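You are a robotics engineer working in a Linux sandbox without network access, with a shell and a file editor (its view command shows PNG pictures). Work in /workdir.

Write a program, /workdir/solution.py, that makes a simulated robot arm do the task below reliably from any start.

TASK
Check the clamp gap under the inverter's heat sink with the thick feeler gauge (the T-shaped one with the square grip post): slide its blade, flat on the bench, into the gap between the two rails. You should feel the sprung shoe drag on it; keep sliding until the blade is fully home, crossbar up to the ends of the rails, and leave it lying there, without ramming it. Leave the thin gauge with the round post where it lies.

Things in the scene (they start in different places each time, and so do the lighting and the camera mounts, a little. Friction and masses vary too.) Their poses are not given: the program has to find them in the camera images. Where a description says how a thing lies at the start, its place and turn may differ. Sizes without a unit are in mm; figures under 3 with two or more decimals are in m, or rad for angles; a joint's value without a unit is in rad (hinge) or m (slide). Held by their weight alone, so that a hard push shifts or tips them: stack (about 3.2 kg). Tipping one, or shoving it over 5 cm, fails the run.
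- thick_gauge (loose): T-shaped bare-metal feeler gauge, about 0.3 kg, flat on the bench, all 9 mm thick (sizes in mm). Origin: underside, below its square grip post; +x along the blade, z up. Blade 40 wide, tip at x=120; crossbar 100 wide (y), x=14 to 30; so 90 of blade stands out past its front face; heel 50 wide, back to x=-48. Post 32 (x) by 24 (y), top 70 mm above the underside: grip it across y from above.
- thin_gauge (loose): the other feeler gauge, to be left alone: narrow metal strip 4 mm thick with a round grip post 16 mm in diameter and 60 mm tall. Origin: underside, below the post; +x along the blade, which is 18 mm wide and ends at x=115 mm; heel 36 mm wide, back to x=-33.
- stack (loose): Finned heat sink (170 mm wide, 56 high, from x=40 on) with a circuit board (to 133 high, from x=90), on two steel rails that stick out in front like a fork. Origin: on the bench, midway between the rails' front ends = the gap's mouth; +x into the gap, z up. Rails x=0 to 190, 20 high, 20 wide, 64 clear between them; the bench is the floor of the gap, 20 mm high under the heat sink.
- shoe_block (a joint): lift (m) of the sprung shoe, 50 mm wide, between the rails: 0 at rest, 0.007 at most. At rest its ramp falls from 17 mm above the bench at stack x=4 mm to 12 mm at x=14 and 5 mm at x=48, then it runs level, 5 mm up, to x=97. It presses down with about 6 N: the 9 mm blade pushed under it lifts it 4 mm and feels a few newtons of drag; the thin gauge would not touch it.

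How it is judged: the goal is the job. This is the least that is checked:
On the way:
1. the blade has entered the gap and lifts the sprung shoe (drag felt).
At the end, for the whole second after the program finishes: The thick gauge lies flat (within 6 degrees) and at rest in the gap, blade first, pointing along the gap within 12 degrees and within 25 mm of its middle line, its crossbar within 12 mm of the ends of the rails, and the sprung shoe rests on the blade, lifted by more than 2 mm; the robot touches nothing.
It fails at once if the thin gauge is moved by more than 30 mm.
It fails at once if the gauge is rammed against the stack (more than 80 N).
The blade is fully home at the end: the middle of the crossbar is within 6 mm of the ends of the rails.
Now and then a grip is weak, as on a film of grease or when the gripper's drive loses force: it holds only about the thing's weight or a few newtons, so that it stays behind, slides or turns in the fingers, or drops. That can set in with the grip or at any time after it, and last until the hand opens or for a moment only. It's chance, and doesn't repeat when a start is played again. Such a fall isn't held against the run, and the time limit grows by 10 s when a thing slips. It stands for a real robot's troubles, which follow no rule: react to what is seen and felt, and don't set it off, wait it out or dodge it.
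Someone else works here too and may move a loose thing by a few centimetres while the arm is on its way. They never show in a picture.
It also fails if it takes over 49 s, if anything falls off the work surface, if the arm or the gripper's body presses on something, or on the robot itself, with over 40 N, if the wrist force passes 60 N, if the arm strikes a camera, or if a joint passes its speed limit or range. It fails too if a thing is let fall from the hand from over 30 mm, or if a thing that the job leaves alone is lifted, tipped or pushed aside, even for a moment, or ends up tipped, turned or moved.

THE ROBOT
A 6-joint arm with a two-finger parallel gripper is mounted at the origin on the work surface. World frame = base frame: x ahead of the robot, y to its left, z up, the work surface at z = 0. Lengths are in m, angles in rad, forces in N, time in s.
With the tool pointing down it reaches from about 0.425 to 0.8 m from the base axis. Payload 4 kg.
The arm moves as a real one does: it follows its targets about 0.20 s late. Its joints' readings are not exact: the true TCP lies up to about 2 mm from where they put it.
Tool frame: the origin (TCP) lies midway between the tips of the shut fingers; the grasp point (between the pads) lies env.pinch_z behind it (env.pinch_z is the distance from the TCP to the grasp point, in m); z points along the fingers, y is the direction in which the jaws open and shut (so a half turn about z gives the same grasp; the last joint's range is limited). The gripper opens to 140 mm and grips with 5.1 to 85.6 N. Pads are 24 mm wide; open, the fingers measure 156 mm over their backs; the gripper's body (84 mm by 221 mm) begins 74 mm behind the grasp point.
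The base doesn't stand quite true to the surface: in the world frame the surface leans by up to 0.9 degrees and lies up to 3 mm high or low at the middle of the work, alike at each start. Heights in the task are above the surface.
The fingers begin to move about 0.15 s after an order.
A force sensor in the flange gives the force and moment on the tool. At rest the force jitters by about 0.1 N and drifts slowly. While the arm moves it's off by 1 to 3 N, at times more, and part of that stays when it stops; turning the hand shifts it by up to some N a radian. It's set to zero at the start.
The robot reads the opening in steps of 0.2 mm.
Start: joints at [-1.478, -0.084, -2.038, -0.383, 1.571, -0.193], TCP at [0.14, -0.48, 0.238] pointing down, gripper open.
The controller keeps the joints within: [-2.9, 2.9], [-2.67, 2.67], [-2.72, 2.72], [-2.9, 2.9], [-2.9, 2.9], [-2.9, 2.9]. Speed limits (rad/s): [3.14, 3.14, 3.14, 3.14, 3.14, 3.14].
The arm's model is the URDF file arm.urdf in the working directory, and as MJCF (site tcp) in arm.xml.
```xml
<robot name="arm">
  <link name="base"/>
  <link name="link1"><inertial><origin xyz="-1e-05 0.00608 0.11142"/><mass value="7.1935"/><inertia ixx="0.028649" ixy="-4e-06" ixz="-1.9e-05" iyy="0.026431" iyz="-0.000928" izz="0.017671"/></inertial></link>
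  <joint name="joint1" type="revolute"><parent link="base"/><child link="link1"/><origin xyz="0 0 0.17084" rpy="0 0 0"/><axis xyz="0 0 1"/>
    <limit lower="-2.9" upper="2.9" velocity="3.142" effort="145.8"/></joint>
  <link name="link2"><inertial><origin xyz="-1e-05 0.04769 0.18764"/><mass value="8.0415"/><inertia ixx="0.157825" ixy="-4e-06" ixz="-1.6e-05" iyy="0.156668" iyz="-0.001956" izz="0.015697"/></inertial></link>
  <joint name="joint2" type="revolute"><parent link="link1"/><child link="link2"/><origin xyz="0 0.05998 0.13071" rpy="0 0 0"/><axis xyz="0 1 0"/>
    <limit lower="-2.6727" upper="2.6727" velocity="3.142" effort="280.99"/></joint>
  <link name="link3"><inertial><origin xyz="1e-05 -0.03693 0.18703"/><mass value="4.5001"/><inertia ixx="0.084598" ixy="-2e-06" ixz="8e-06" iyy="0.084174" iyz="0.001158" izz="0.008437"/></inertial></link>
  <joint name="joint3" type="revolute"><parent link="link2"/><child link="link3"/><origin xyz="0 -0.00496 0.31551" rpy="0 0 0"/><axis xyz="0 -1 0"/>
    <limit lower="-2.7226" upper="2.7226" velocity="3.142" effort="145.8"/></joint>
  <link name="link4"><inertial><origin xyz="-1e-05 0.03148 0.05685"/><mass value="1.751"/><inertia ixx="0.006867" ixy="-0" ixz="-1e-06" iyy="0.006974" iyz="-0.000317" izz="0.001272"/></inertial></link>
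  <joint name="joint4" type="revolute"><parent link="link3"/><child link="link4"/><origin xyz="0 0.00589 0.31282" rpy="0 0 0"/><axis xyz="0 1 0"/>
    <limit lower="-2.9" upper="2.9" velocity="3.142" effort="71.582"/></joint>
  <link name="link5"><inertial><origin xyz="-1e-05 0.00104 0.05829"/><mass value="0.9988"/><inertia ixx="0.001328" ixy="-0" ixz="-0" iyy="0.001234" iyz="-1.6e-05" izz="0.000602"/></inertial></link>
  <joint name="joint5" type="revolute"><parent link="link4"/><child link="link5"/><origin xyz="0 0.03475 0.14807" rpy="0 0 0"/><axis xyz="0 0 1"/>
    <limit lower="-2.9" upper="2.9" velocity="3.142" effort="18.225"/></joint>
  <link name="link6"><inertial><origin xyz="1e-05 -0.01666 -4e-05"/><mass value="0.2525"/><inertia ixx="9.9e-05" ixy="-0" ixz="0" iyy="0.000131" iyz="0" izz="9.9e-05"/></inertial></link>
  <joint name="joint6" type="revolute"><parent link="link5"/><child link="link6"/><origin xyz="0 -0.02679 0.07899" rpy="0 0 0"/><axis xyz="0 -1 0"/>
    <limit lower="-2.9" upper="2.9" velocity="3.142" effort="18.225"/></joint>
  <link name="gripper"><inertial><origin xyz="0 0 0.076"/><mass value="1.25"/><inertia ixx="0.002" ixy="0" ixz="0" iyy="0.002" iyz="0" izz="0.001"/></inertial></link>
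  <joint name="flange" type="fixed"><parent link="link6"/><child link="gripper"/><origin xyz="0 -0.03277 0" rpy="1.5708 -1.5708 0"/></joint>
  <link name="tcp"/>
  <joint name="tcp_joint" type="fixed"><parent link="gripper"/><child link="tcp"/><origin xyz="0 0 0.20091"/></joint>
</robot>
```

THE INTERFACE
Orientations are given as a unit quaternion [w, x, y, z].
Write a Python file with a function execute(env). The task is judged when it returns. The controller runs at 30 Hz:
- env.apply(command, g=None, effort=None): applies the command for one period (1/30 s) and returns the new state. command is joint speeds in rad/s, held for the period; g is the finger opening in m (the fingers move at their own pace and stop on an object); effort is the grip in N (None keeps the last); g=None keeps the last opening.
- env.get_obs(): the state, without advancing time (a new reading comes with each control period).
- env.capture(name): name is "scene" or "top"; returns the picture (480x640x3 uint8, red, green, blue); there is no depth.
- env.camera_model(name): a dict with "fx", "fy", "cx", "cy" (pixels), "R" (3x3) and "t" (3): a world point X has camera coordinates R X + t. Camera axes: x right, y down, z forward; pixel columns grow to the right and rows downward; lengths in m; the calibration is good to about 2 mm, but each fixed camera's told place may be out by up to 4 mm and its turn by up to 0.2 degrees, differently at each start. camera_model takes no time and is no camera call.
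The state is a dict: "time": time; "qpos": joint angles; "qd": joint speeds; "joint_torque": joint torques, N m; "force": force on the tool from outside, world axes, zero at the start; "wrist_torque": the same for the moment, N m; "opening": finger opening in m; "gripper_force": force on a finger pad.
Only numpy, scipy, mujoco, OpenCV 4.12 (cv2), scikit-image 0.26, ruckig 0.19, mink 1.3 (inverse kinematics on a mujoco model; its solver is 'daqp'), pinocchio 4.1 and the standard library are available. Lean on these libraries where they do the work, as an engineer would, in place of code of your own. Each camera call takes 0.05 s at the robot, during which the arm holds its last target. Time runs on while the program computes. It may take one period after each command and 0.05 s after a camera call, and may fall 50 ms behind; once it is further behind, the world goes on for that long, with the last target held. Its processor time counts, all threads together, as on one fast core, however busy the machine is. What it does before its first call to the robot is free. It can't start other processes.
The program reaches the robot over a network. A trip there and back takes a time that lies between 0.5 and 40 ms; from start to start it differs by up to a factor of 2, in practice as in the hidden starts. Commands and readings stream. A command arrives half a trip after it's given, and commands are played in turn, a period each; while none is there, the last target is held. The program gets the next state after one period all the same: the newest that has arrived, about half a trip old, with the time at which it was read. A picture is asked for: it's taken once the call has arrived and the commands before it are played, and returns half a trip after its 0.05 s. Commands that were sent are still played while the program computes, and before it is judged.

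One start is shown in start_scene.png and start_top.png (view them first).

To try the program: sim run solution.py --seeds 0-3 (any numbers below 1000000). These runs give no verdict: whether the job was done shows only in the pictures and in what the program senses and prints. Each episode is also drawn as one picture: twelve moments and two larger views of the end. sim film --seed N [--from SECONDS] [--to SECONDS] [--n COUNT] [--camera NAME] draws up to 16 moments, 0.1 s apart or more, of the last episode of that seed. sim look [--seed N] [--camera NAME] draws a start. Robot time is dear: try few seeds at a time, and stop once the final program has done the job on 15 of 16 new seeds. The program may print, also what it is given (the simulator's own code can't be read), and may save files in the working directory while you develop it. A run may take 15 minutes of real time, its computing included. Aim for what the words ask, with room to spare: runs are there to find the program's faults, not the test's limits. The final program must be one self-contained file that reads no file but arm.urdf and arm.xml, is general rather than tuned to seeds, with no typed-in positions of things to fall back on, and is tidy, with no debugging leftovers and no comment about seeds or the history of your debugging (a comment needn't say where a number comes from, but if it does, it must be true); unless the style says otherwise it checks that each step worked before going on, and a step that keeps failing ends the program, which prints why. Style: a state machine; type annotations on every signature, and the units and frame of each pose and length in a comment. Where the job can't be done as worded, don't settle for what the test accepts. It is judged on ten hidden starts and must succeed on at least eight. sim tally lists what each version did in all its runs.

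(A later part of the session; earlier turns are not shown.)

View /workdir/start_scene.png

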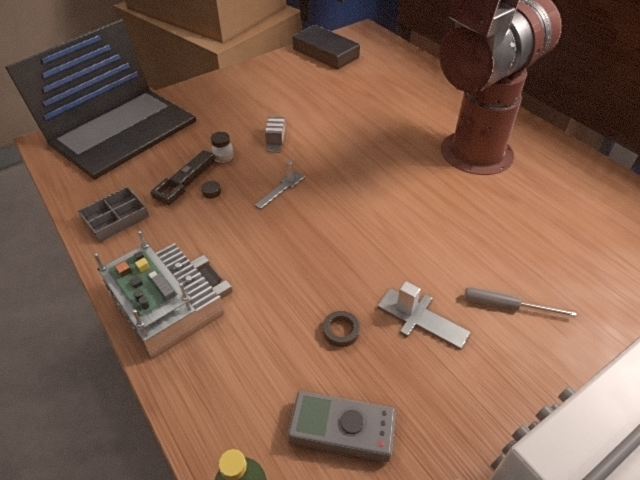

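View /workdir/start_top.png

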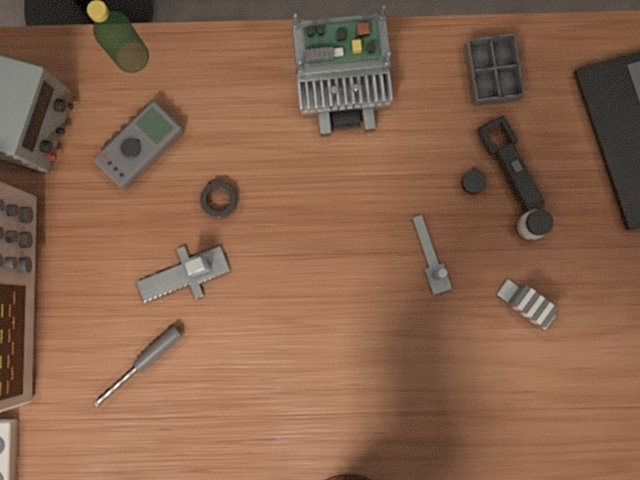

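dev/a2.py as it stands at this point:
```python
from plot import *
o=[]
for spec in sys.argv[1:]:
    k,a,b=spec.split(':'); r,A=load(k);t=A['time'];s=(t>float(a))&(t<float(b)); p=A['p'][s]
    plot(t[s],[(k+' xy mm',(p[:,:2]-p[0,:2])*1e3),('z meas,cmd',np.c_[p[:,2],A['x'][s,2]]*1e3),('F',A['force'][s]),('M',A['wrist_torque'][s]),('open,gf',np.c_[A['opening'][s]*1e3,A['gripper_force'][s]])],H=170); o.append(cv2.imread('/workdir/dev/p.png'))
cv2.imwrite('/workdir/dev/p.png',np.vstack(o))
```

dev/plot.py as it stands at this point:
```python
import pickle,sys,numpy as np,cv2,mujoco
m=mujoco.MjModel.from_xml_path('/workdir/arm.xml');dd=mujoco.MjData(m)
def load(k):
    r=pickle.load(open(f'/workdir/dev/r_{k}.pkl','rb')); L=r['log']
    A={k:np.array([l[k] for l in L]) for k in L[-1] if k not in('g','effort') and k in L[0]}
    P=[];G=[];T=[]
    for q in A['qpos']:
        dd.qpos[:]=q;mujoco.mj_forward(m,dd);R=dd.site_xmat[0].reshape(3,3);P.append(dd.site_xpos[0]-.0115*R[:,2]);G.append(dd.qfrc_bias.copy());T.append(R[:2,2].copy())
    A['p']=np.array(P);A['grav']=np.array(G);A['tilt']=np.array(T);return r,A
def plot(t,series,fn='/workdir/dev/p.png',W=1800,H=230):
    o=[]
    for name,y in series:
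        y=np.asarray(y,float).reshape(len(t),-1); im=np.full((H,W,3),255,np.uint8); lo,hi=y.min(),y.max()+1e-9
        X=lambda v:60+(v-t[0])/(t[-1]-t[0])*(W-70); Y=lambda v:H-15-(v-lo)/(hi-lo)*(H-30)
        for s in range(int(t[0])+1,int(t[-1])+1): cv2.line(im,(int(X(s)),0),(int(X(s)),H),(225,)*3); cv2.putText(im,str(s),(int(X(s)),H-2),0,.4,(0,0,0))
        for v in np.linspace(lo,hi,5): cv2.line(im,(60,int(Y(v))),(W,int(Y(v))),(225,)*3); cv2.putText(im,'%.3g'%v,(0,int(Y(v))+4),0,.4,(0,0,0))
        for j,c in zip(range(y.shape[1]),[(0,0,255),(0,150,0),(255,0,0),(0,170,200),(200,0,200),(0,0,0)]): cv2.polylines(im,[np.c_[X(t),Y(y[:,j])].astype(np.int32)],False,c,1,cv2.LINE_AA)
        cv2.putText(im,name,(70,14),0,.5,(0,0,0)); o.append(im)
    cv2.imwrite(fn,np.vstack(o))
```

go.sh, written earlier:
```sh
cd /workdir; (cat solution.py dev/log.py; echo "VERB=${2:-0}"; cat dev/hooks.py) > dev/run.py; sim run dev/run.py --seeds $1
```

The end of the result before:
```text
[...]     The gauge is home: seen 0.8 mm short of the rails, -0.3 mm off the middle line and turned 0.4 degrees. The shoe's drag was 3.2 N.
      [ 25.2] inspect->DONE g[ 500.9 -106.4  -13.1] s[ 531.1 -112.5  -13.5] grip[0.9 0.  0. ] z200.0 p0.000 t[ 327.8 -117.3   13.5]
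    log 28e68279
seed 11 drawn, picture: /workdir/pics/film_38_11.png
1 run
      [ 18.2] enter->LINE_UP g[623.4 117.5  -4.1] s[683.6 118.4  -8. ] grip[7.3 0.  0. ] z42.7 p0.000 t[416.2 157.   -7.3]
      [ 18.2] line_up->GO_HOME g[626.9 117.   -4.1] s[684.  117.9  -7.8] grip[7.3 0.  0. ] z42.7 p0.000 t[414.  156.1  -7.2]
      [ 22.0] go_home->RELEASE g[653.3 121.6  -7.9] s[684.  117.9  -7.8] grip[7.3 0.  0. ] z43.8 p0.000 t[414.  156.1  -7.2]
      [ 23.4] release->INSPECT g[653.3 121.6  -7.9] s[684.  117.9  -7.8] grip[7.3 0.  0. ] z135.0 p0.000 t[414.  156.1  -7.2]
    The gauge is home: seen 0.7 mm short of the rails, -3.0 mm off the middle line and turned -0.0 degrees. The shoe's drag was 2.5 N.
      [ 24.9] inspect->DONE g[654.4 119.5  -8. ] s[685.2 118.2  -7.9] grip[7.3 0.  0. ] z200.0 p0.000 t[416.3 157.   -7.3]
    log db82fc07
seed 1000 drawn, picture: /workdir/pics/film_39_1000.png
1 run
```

```bash
cd /workdir; sim run solution.py --seeds 2000-2007 | tee dev/f1.txt; cat > dev/ends.py <<'E'
import cv2,numpy as np,re,sys
fs=re.findall(r'picture: (\S+)',open(sys.argv[1]).read()); o=[]
for f in fs:
    im=cv2.imread(f); a=cv2.resize(im[675:1125,60:560],None,fx=.98,fy=.98); cv2.putText(a,f[-8:-4],(5,430),0,1,(255,255,255),2); o.append(a)
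cv2.imwrite('dev/z.png',np.vstack([np.hstack(o[:4]),np.hstack(o[4:])]))
E
python dev/ends.py dev/f1.txt
```

View /workdir/dev/z.png

```text
seed 2000: ran (39.58 s, 2.41 s of it while the program computed)
  peaks (forces smoothed over 0.04 s; joint_speed as a share of its limit): {'wrist_N': 12.56, 'joint_speed': 0.7}; upsets: ['thick_gauge was moved 18 mm at 3.2 s']
  printed:
    4.2 s: the gauge is not where it was
    24.1 s: the rails were not felt
    The gauge is home: seen 0.4 mm short of the rails, 1.2 mm off the middle line and turned 0.4 degrees. The shoe's drag was 4.3 N.
seed 2001: ran (23.83 s, 2.21 s of it while the program computed)
  peaks (forces smoothed over 0.04 s; joint_speed as a share of its limit): {'wrist_N': 7.56, 'joint_speed': 0.55}
  printed:
    The gauge is home: seen -0.0 mm short of the rails, -0.3 mm off the middle line and turned 0.1 degrees. The shoe's drag was 2.7 N.
seed 2002: ran (26.3 s, 2.36 s of it while the program computed)
  peaks (forces smoothed over 0.04 s; joint_speed as a share of its limit): {'wrist_N': 10.25, 'joint_speed': 0.49}
  printed:
    The gauge is home: seen 1.3 mm short of the rails, -0.9 mm off the middle line and turned -0.1 degrees. The shoe's drag was 2.9 N.
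seed 2003: ran (25.55 s, 2.27 s of it while the program computed)
  peaks (forces smoothed over 0.04 s; joint_speed as a share of its limit): {'wrist_N': 9.79, 'joint_speed': 0.42}
  printed:
    The gauge is home: seen 0.7 mm short of the rails, 0.0 mm off the middle line and turned 0.2 degrees. The shoe's drag was 4.0 N.
seed 2004: ran (25.5 s, 2.13 s of it while the program computed)
  peaks (forces smoothed over 0.04 s; joint_speed as a share of its limit): {'wrist_N': 8.05, 'joint_speed': 0.5}; upsets: ['thick_gauge was moved 35 mm at 3.0 s']
  printed:
    4.1 s: the gauge is not where it was
    The gauge is home: seen 0.2 mm short of the rails, -0.2 mm off the middle line and turned 0.1 degrees. The shoe's drag was 2.4 N.
seed 2005: ran (25.38 s, 2.2 s of it while the program computed)
  peaks (forces smoothed over 0.04 s; joint_speed as a share of its limit): {'wrist_N': 9.46, 'joint_speed': 0.35}; upsets: ['thick_gauge was moved 27 mm at 3.4 s']
  printed:
    4.2 s: the gauge is not where it was
    The gauge is home: seen 0.3 mm short of the rails, -0.1 mm off the middle line and turned 0.1 degrees. The shoe's drag was 3.3 N.
seed 2006: ran (25.17 s, 2.24 s of it while the program computed)
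  peaks (forces smoothed over 0.04 s; joint_speed as a share of its limit): {'wrist_N': 11.46, 'joint_speed': 0.45}; upsets: ['thick_gauge was moved 24 mm at 3.4 s']
  printed:
    4.4 s: the gauge is not where it was
    The gauge is home: seen -0.9 mm short of the rails, 0.7 mm off the middle line and turned 0.2 degrees. The shoe's drag was 3.4 N.
seed 2007: ran (25.17 s, 2.38 s of it while the program computed)
  peaks (forces smoothed over 0.04 s; joint_speed as a share of its limit): {'wrist_N': 7.71, 'joint_speed': 0.62}; upsets: ['thick_gauge was moved 34 mm at 2.5 s']
  printed:
    3.5 s: the gauge is not where it was
    The gauge is home: seen 0.1 mm short of the rails, 2.1 mm off the middle line and turned -0.1 degrees. The shoe's drag was 3.1 N.
seed 2000 drawn, picture: /workdir/pics/film_47_2000.png
seed 2001 drawn, picture: /workdir/pics/film_47_2001.png
seed 2002 drawn, picture: /workdir/pics/film_47_2002.png
seed 2003 drawn, picture: /workdir/pics/film_47_2003.png
seed 2004 drawn, picture: /workdir/pics/film_47_2004.png
seed 2005 drawn, picture: /workdir/pics/film_47_2005.png
seed 2006 drawn, picture: /workdir/pics/film_47_2006.png
seed 2007 drawn, picture: /workdir/pics/film_47_2007.png
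8 run
```

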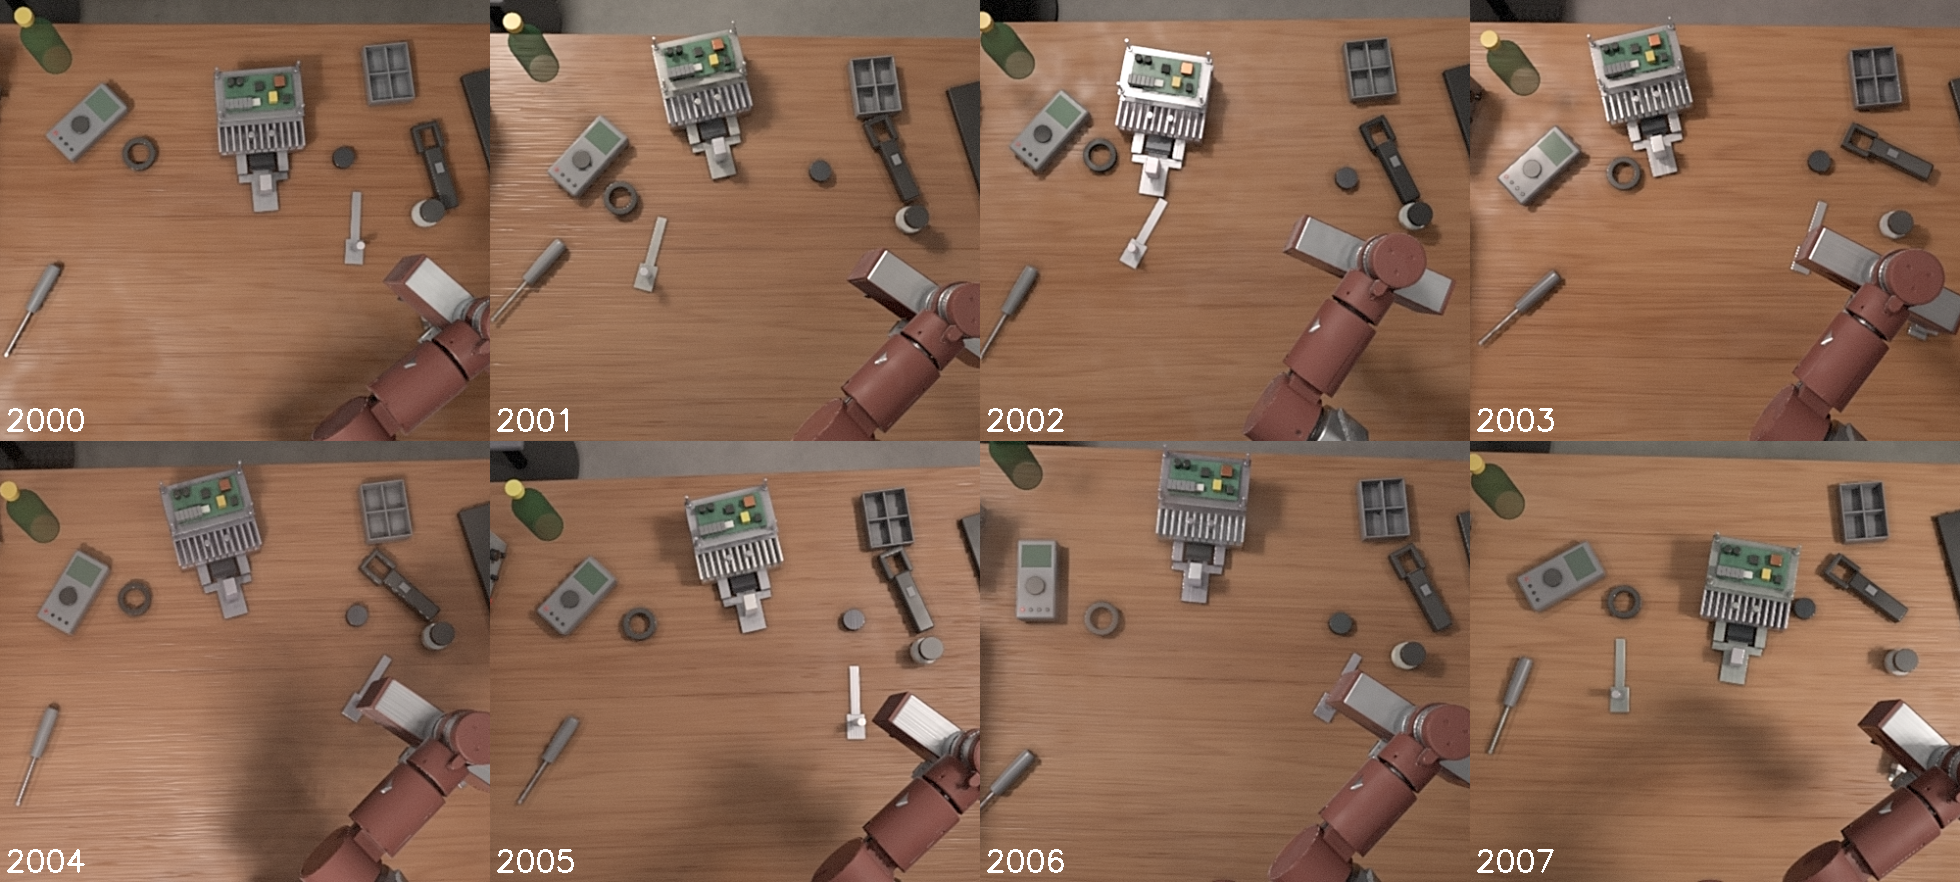

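```bash
cd /workdir; sim film --seed 2000 --from 12 --to 35 --n 16
```

```text
picture: /workdir/pics/part_1_2000.png
```

View /workdir/pics/part_1_2000.png

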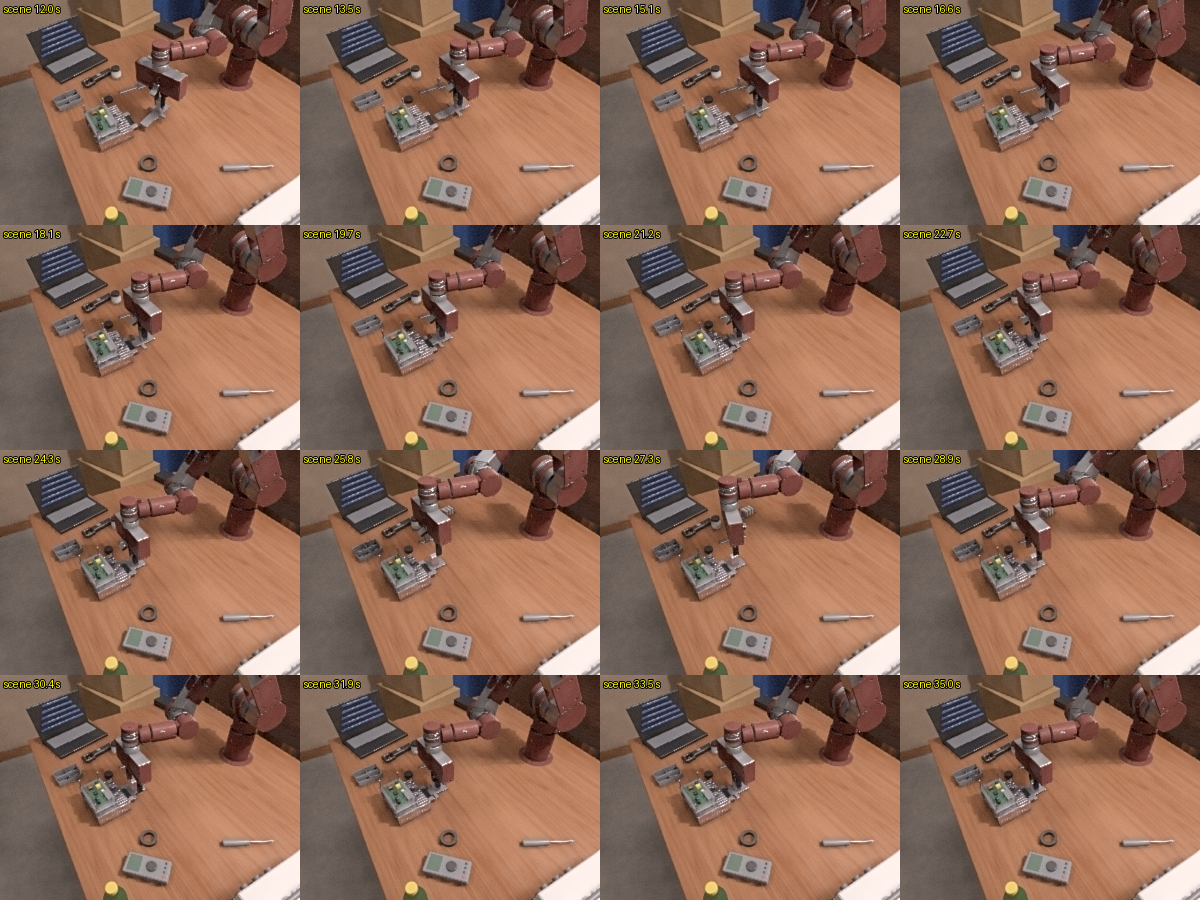

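```bash
cd /workdir; bash dev/go.sh 2000 1 | tee dev/o.txt; python dev/a2.py $(awk '/log /{print $2}' dev/o.txt):8:26
```

View /workdir/dev/p.png

```text
seed 2000: ran (45.78 s, 2.81 s of it while the program computed)
  peaks (forces smoothed over 0.04 s; joint_speed as a share of its limit): {'wrist_N': 9.86, 'joint_speed': 0.7}; upsets: ['thick_gauge was moved 18 mm at 3.1 s']
  printed:
           stack {'top': '[ 0.1 -2.   0.2] 1.00 1.00 0.34', 'scene': '[-0.3 -1.2  0.5] 0.94 0.94 0.36'}
           stack {'top': '[ 0.2 -0.4 -0.1] 1.00 1.00 0.34', 'scene': '[-0.2  0.4  0.1] 0.94 0.94 0.36'}
           thick {'top': '[ 0.6 -0.9 -0.6] 1.00 1.00 0.29', 'scene': '[-0.2 -0.5 -0.5] 0.94 0.94 0.29'}
      [  0.0] find->APPROACH g[ 455.5  275.  -164.6] s[611.  -17.8   0.3] grip[0. 0. 0.] z250.0 p0.000 t[ 470.  -224.7   -3.9]
           stack {'top': '[-0.1  0.3 -0.2] 1.00 1.00 0.34', 'scene': '[-0.   0.1  0.2] 0.94 0.94 0.36'}
           thick {'scene': '[-17.4   5.3   0.1] 0.82 0.94 0.31'}
    4.1 s: the gauge is not where it was
      [  4.1] approach->APPROACH g[ 473.7  274.6 -164.5] s[610.9 -17.6   0.3] grip[  0.   0. 180.] z135.0 p0.000 t[ 469.7 -224.7   -3.9]
           stack {'top': '[ 0.   0.1 -0.1] 1.00 1.00 0.34', 'scene': '[-0.  -0.2  0.2] 0.94 0.94 0.36'}
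           thick {'scene': '[-0.   0.  -0.1] 0.73 0.93 0.34'}
      [  5.2] approach->GRASP g[ 473.7  274.6 -164.5] s[610.9 -17.7   0.3] grip[  0.   0. 180.] z135.0 p0.000 t[ 469.7 -224.7   -3.9]
      [  8.4] grasp->LIFT g[ 473.7  274.6 -164.5] s[610.9 -17.7   0.3] grip[  0.   0. 180.] z48.0 p0.000 t[ 469.7 -224.7   -3.9]
           stack {'top': '[-0.   0.  -0.1] 1.00 1.00 0.34', 'scene': '[0.  0.1 0.1] 0.94 0.94 0.36'}
           thick {}
      [  9.4] lift->CARRY g[ 473.7  274.3 -164.6] s[610.9 -17.6   0.3] grip[  0.   0. 180.] z76.0 p0.000 t[ 469.7 -224.8   -3.8]
           stack {'top': '[-0.1 -0.1 -0.2] 1.00 1.00 0.34', 'scene': '[-0.4  0.1 -0. ] 0.94 0.94 0.36'}
           thick {'scene': '[-1.6  4.8 -0.4] 0.64 0.85 0.44'}
      [ 12.6] carry->SET_DOWN g[ 476.5  -26.7 -355.7] s[610.6 -17.6   0.2] grip[  0.   0. 180.] z76.0 p0.000 t[ 469.3 -224.4   -3.9]
    14.3 s: the bench was not felt where it should be
      [ 14.3] set_down->RELEASE g[ 476.5  -26.7 -355.7] s[610.6 -17.6   0.2] grip[  0.   0. 180.] z55.8 p0.000 t[ 469.3 -224.4   -3.9]
      [ 15.6] release->APPROACH g[ 476.5  -26.7 -355.7] s[610.6 -17.6   0.2] grip[  0.   0. 180.] z135.0 p0.000 t[ 469.3 -224.4   -3.9]
           stack {'top': '[ 0.3 -0.2 -0. ] 1.00 1.00 0.34', 'scene': '[-0.3  0.2  0. ] 0.85 0.85 0.38'}
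           thick {'scene': '[-3.4  0.3 -0.9] 0.91 0.91 0.33'}
      [ 18.1] approach->GRASP g[ 473.1  -26.6 -356.6] s[610.7 -17.6   0.2] grip[0. 0. 0.] z135.0 p0.000 t[ 469.6 -225.    -3.8]
      [ 21.3] grasp->LIFT g[ 473.1  -26.6 -356.6] s[610.7 -17.6   0.2] grip[0. 0. 0.] z48.0 p0.000 t[ 469.6 -225.    -3.8]
           stack {'top': '[ 0.1 -0.1 -0.1] 1.00 1.00 0.34', 'scene': '[-0.2  0.1  0.1] 0.94 0.94 0.36'}
           thick {'scene': '[ 0.2  2.9 -0.4] 0.68 0.90 0.43'}
      [ 22.3] lift->CARRY g[472.8 -26.9   3.4] s[610.6 -17.6   0.2] grip[0. 0. 0.] z76.0 p0.000 t[ 469.4 -224.3   -4. ]
           stack {'top': '[ 0.3 -0.1 -0. ] 1.00 1.00 0.34', 'scene': '[-0.1  0.1  0.1] 0.95 0.95 0.36'}
           thick {'scene': '[1.8 5.5 8.1] 0.62 0.81 0.50'}
    23.3 s: the gauge slipped on the way
      [ 23.3] carry->PUT_BACK g[476.1 -26.8   4.1] s[610.7 -17.6   0.2] grip[0. 0. 0.] z76.0 p0.000 t[ 469.3 -224.4   -3.9]
      [ 25.1] put_back->RELEASE g[476.1 -26.8   4.1] s[610.7 -17.6   0.2] grip[0. 0. 0.] z55.0 p0.000 t[ 469.3 -224.4   -3.9]
      [ 26.4] release->APPROACH g[476.1 -26.8   4.1] s[610.7 -17.6   0.2] grip[0. 0. 0.] z135.0 p0.000 t[ 469.3 -224.4   -3.9]
           stack {'top': '[ 0.2 -0.2 -0. ] 1.00 1.00 0.34', 'scene': '[-0.3  0.2  0. ] 0.85 0.85 0.38'}
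           thick {'scene': '[ 0.8  0.9 -0.5] 0.90 0.91 0.33'}
      [ 27.0] approach->GRASP g[476.9 -25.8   3.6] s[610.7 -17.6   0.2] grip[0. 0. 0.] z135.0 p0.000 t[ 469.6 -225.    -3.9]
      [ 30.2] grasp->LIFT g[476.9 -25.8   3.6] s[610.7 -17.6   0.2] grip[0. 0. 0.] z48.0 p0.000 t[ 469.6 -225.    -3.9]
           stack {'top': '[ 0.2 -0.1 -0.1] 1.00 1.00 0.34', 'scene': '[-0.3  0.1  0.1] 0.94 0.94 0.36'}
           thick {'scene': '[0.8 3.  0.7] 0.67 0.88 0.45'}
      [ 31.2] lift->CARRY g[476.6 -25.9   3.6] s[610.6 -17.6   0.2] grip[0. 0. 0.] z76.0 p0.000 t[ 469.4 -224.4   -3.9]
           stack {'top': '[ 0.2 -0.1 -0.1] 1.00 1.00 0.34', 'scene': '[-0.2  0.1  0.1] 0.92 0.92 0.36'}
           thick {'scene': '[0.3 2.4 0.1] 0.64 0.83 0.44'}
      [ 32.1] carry->SET_DOWN g[476.  -26.7   4.1] s[610.7 -17.6   0.2] grip[0. 0. 0.] z76.0 p0.000 t[ 469.4 -224.4   -3.9]
      [ 34.6] set_down->LINE_UP g[476.  -26.7   4.1] s[610.7 -17.6   0.2] grip[0. 0. 0.] z48.6 p0.000 t[ 469.4 -224.4   -3.9]
           stack {'top': '[ 0.2 -0.2 -0. ] 1.00 1.00 0.34', 'scene': '[-0.1  0.1  0.1] 0.92 0.94 0.37'}
           thick {'scene': '[-0.4  0.7 -0.5] 0.74 1.00 0.43'}
      [ 34.6] line_up->ENTER g[476.4 -27.4   4.2] s[610.8 -18.3   0.2] grip[0.4 0.  0. ] z48.6 p0.000 t[ 469.5 -225.1   -3.9]
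      [ 37.3] enter->LINE_UP g[550.1 -27.2   4.2] s[610.8 -18.3   0.2] grip[0.4 0.  0. ] z48.7 p0.000 t[ 469.5 -225.1   -3.9]
           stack {'top': '[ 0.7 -0.   0.1] 0.69 1.00 0.61', 'scene': '[-0.4  0.1 -0. ] 0.89 0.91 0.37'}
           thick {'scene': '[ 0.8 -0.   0. ] 0.36 1.00 0.67'}
      [ 37.3] line_up->GO_HOME g[553.  -27.1   4.2] s[610.7 -18.2   0.2] grip[-0.4  0.   0. ] z48.7 p0.000 t[ 470.2 -224.7   -3.8]
      [ 41.4] go_home->RELEASE g[580.6 -18.6   0.2] s[610.7 -18.2   0.2] grip[-0.4  0.   0. ] z47.6 p0.000 t[ 470.2 -224.7   -3.8]
      [ 42.7] release->INSPECT g[580.6 -18.6   0.2] s[610.7 -18.2   0.2] grip[-0.4  0.   0. ] z135.0 p0.000 t[ 470.2 -224.7   -3.8]
           stack {'top': '[ 1.3 -0.  -0.2] 0.91 1.00 0.35', 'scene': '[ 1.8 -0.2  0.1] 0.85 0.97 0.45'}
           thick {'top': '[1.3 0.4 0.1] 0.46 1.00 0.71', 'scene': '[1.2 0.7 0.4] 0.37 0.83 0.75'}
    The gauge is home: seen 0.4 mm short of the rails, 0.9 mm off the middle line and turned 0.3 degrees. The shoe's drag was 3.6 N.
      [ 44.3] inspect->DONE g[581.8 -18.    0.4] s[612.2 -18.3   0.2] grip[-0.4  0.   0. ] z200.0 p0.000 t[ 470.  -225.3   -3.9]
    log 95fc77ab
seed 2000 drawn, picture: /workdir/pics/film_48_2000.png
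1 run
```

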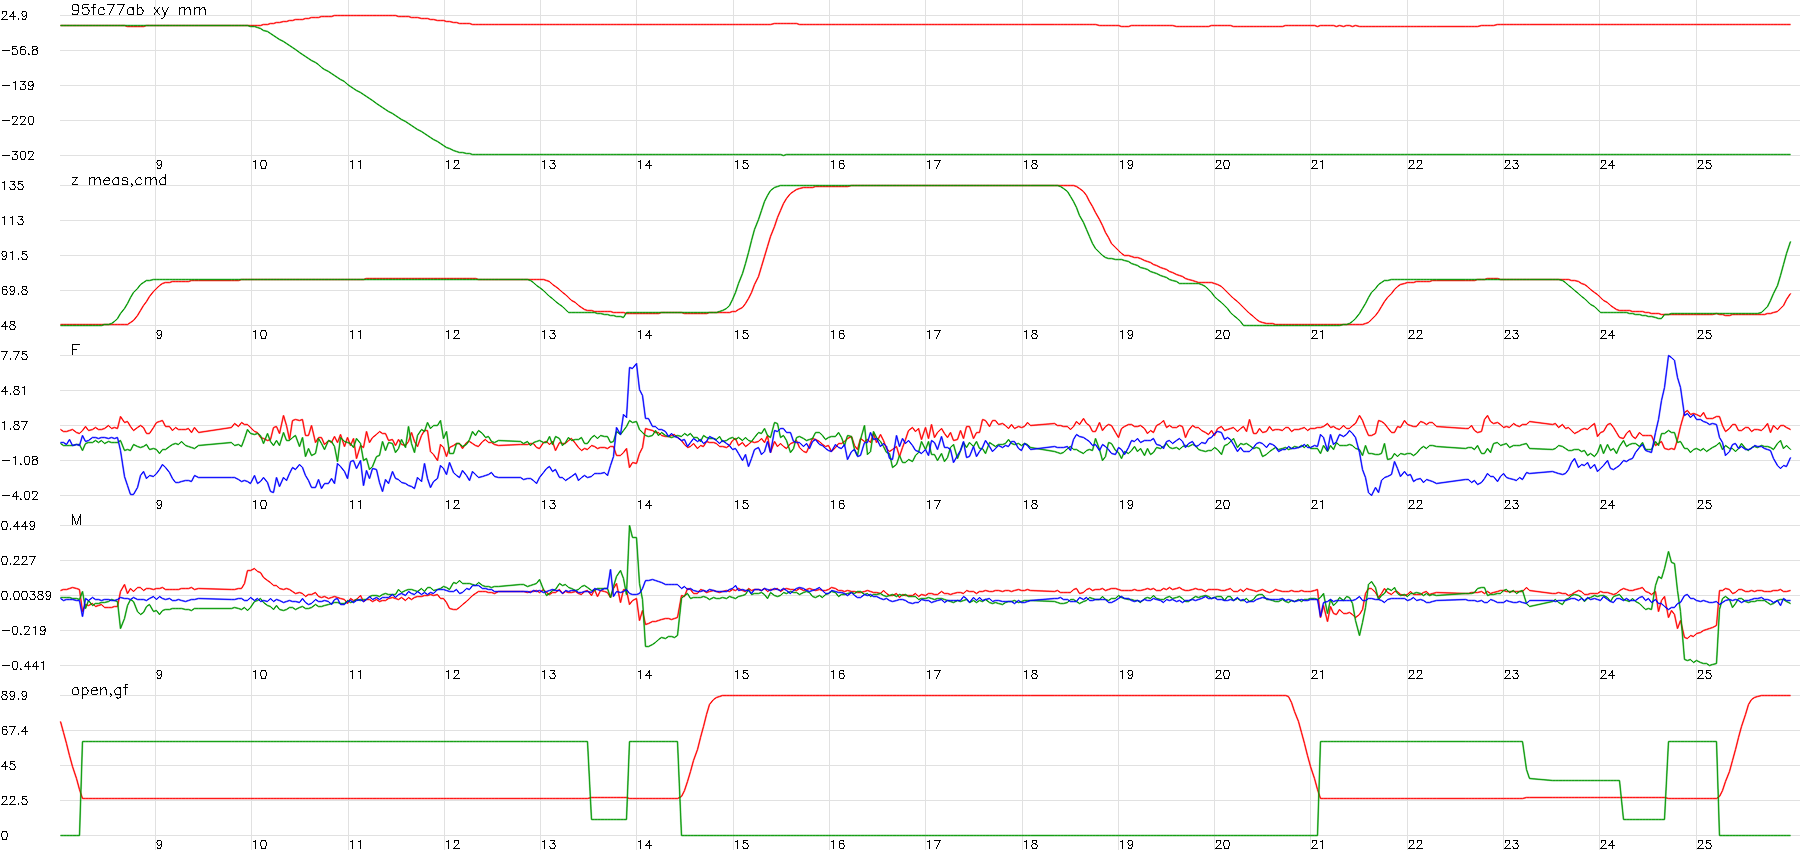

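```bash
cd /workdir; python - <<'E'
import sys; sys.path.insert(0,'dev')
from plot import *
np.set_printoptions(precision=2,suppress=True,linewidth=150)
r,A=load('95fc77ab');t=A['time']
for a,b in ((13.3,14.1),(33.3,34.3)):
    for i in np.where((t>a)&(t<b))[0]: print('%.2f z%.1f'%(t[i],A['p'][i,2]*1e3),A['force'][i],A['wrist_torque'][i],'%.1f %.0f'%(A['opening'][i]*1e3,A['gripper_force'][i]))
    print()
P=[p for p in r['pics'] if p[0]=='scene']; print([round(p[2]['time'],1) for p in P])
o=[cv2.resize(P[i][1][170:330,260:420,::-1],None,fx=3.5,fy=3.5,interpolation=cv2.INTER_CUBIC) for i in (4,7,10)]
cv2.imwrite('dev/z.png',np.hstack(o))
E
```

View /workdir/dev/z.png

```text
13.32 z63.5 [ 0.76  0.59 -2.48] [0.02 0.05 0.03] 23.7 60
13.36 z61.8 [ 0.28  0.67 -2.19] [0.03 0.03 0.03] 23.7 60
13.39 z60.2 [-0.06  0.65 -2.82] [0.02 0.04 0.02] 23.7 60
13.43 z58.9 [-0.29  0.84 -2.51] [0.01 0.06 0.02] 23.7 60
13.46 z57.8 [-0.12  0.35 -2.39] [0.03 0.06 0.02] 23.7 60
13.49 z57.2 [-0.23  0.32 -2.55] [0.03 0.05 0.03] 23.7 60
13.53 z56.8 [ 0.18  0.83 -2.48] [-0.    0.03  0.02] 24.0 10
13.56 z56.7 [ 0.09  0.96 -2.23] [0.04 0.03 0.05] 24.0 10
13.59 z56.6 [-0.14  0.72 -2.25] [-0.    0.04  0.04] 24.0 10
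13.62 z56.5 [ 0.    1.   -2.23] [0.03 0.05 0.03] 24.0 10
13.66 z56.4 [-0.07  0.92 -2.14] [0.02 0.05 0.04] 24.0 10
13.69 z56.2 [-0.11  0.94 -2.35] [0.02 0.04 0.04] 24.0 10
13.72 z56.1 [ 0.08  0.41 -1.53] [-0.01 -0.01  0.17] 24.0 10
13.76 z56.0 [ 0.03  0.51 -0.81] [ 0.05  0.06 -0.  ] 24.0 10
13.79 z55.7 [-0.7   1.32  1.68] [0.08 0.12 0.03] 24.0 10
13.82 z55.7 [-0.67  1.04  1.04] [-0.04  0.16  0.02] 24.0 10
13.86 z55.6 [-0.47  1.44  2.75] [0.04 0.11 0.02] 24.0 10
13.89 z55.3 [-0.11  1.77  2.52] [0.03 0.   0.04] 24.0 10
13.93 z55.3 [-1.72  2.23  6.74] [-0.06  0.45  0.02] 23.7 60
13.96 z55.3 [-1.26  2.1   6.65] [-0.03  0.37  0.01] 23.7 60
13.99 z55.3 [-1.38  2.18  7.04] [-0.02  0.37  0.01] 23.7 60
14.03 z55.3 [-0.53  1.52  4.83] [-0.16  0.08  0.01] 23.7 60
14.06 z55.4 [-0.05  1.23  4.39] [-0.1  -0.02  0.05] 23.7 60
14.09 z55.4 [1.54 0.94 2.43] [-0.18 -0.33  0.1 ] 23.7 60

33.32 z56.0 [ 1.16  0.08 -2.37] [ 0.02  0.03 -0.02] 24.0 10
33.35 z55.7 [ 1.52 -0.07 -2.14] [ 0.02  0.05 -0.01] 24.0 10
33.38 z55.4 [ 1.89  0.   -2.22] [ 0.03  0.03 -0.02] 24.0 10
33.42 z55.1 [ 1.95 -0.04 -2.38] [ 0.02  0.03 -0.02] 24.0 10
33.45 z54.7 [ 1.65 -0.35 -2.76] [ 0.02  0.03 -0.01] 24.0 10
33.48 z54.4 [ 1.6   0.11 -2.55] [ 0.02  0.03 -0.02] 24.0 10
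33.52 z54.0 [ 1.96 -0.24 -2.78] [ 0.02  0.02 -0.04] 24.0 10
33.55 z53.6 [ 1.83 -0.15 -2.54] [ 0.02  0.03 -0.03] 24.0 10
33.58 z53.3 [ 1.76 -0.02 -2.64] [ 0.03  0.03 -0.04] 24.0 10
33.62 z53.0 [ 1.51  0.24 -2.87] [ 0.02  0.03 -0.03] 24.0 10
33.65 z52.6 [ 1.55 -0.14 -2.41] [ 0.03  0.03 -0.03] 24.0 10
33.68 z52.3 [ 1.65  0.   -2.62] [ 0.02  0.03 -0.02] 24.0 10
33.72 z51.9 [ 2.04  0.02 -2.39] [ 0.01  0.02 -0.03] 24.0 10
33.75 z51.6 [ 1.75 -0.01 -1.89] [ 0.03  0.04 -0.02] 24.0 10
33.78 z51.3 [ 1.56 -0.23 -2.56] [ 0.03  0.04 -0.03] 24.0 10
33.82 z50.9 [ 1.46  0.4  -2.04] [ 0.03  0.04 -0.02] 24.0 10
33.85 z50.6 [ 1.64  0.04 -2.04] [ 0.03  0.04 -0.01] 24.0 10
33.88 z50.2 [ 1.26  0.12 -2.14] [ 0.03  0.05 -0.02] 24.0 10
33.92 z49.9 [ 1.2  -0.25 -2.1 ] [ 0.03  0.05 -0.01] 24.0 10
33.95 z49.6 [ 1.33 -0.54 -2.35] [ 0.02  0.04 -0.01] 24.0 10
33.98 z49.2 [ 1.36 -0.63 -2.13] [ 0.03  0.06 -0.  ] 24.0 10
34.02 z48.9 [ 1.42 -0.22 -2.02] [ 0.03  0.05 -0.02] 24.0 10
34.05 z48.6 [ 1.27 -0.14 -1.89] [ 0.04  0.09 -0.01] 24.0 10
34.08 z48.4 [0.87 0.22 1.02] [-0.01  0.18 -0.04] 24.0 10
34.12 z48.4 [1.13 0.44 0.97] [-0.02  0.09 -0.04] 24.0 10
34.15 z48.3 [0.2  0.71 4.36] [ 0.03  0.29 -0.04] 24.0 10
34.18 z48.3 [0.15 0.37 5.29] [-0.07  0.4  -0.06] 24.0 10
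34.22 z48.3 [0.01 0.87 8.5 ] [-0.04  0.59 -0.08] 23.7 60
34.25 z48.3 [-0.48  0.97  7.76] [-0.02  0.54 -0.08] 23.7 60
34.28 z48.2 [-0.34  0.93  7.61] [-0.12  0.54 -0.09] 23.7 60

[0.0, 4.1, 5.2, 9.4, 12.6, 18.1, 22.3, 23.3, 27.0, 31.2, 32.1, 34.6, 37.3, 44.3]
```

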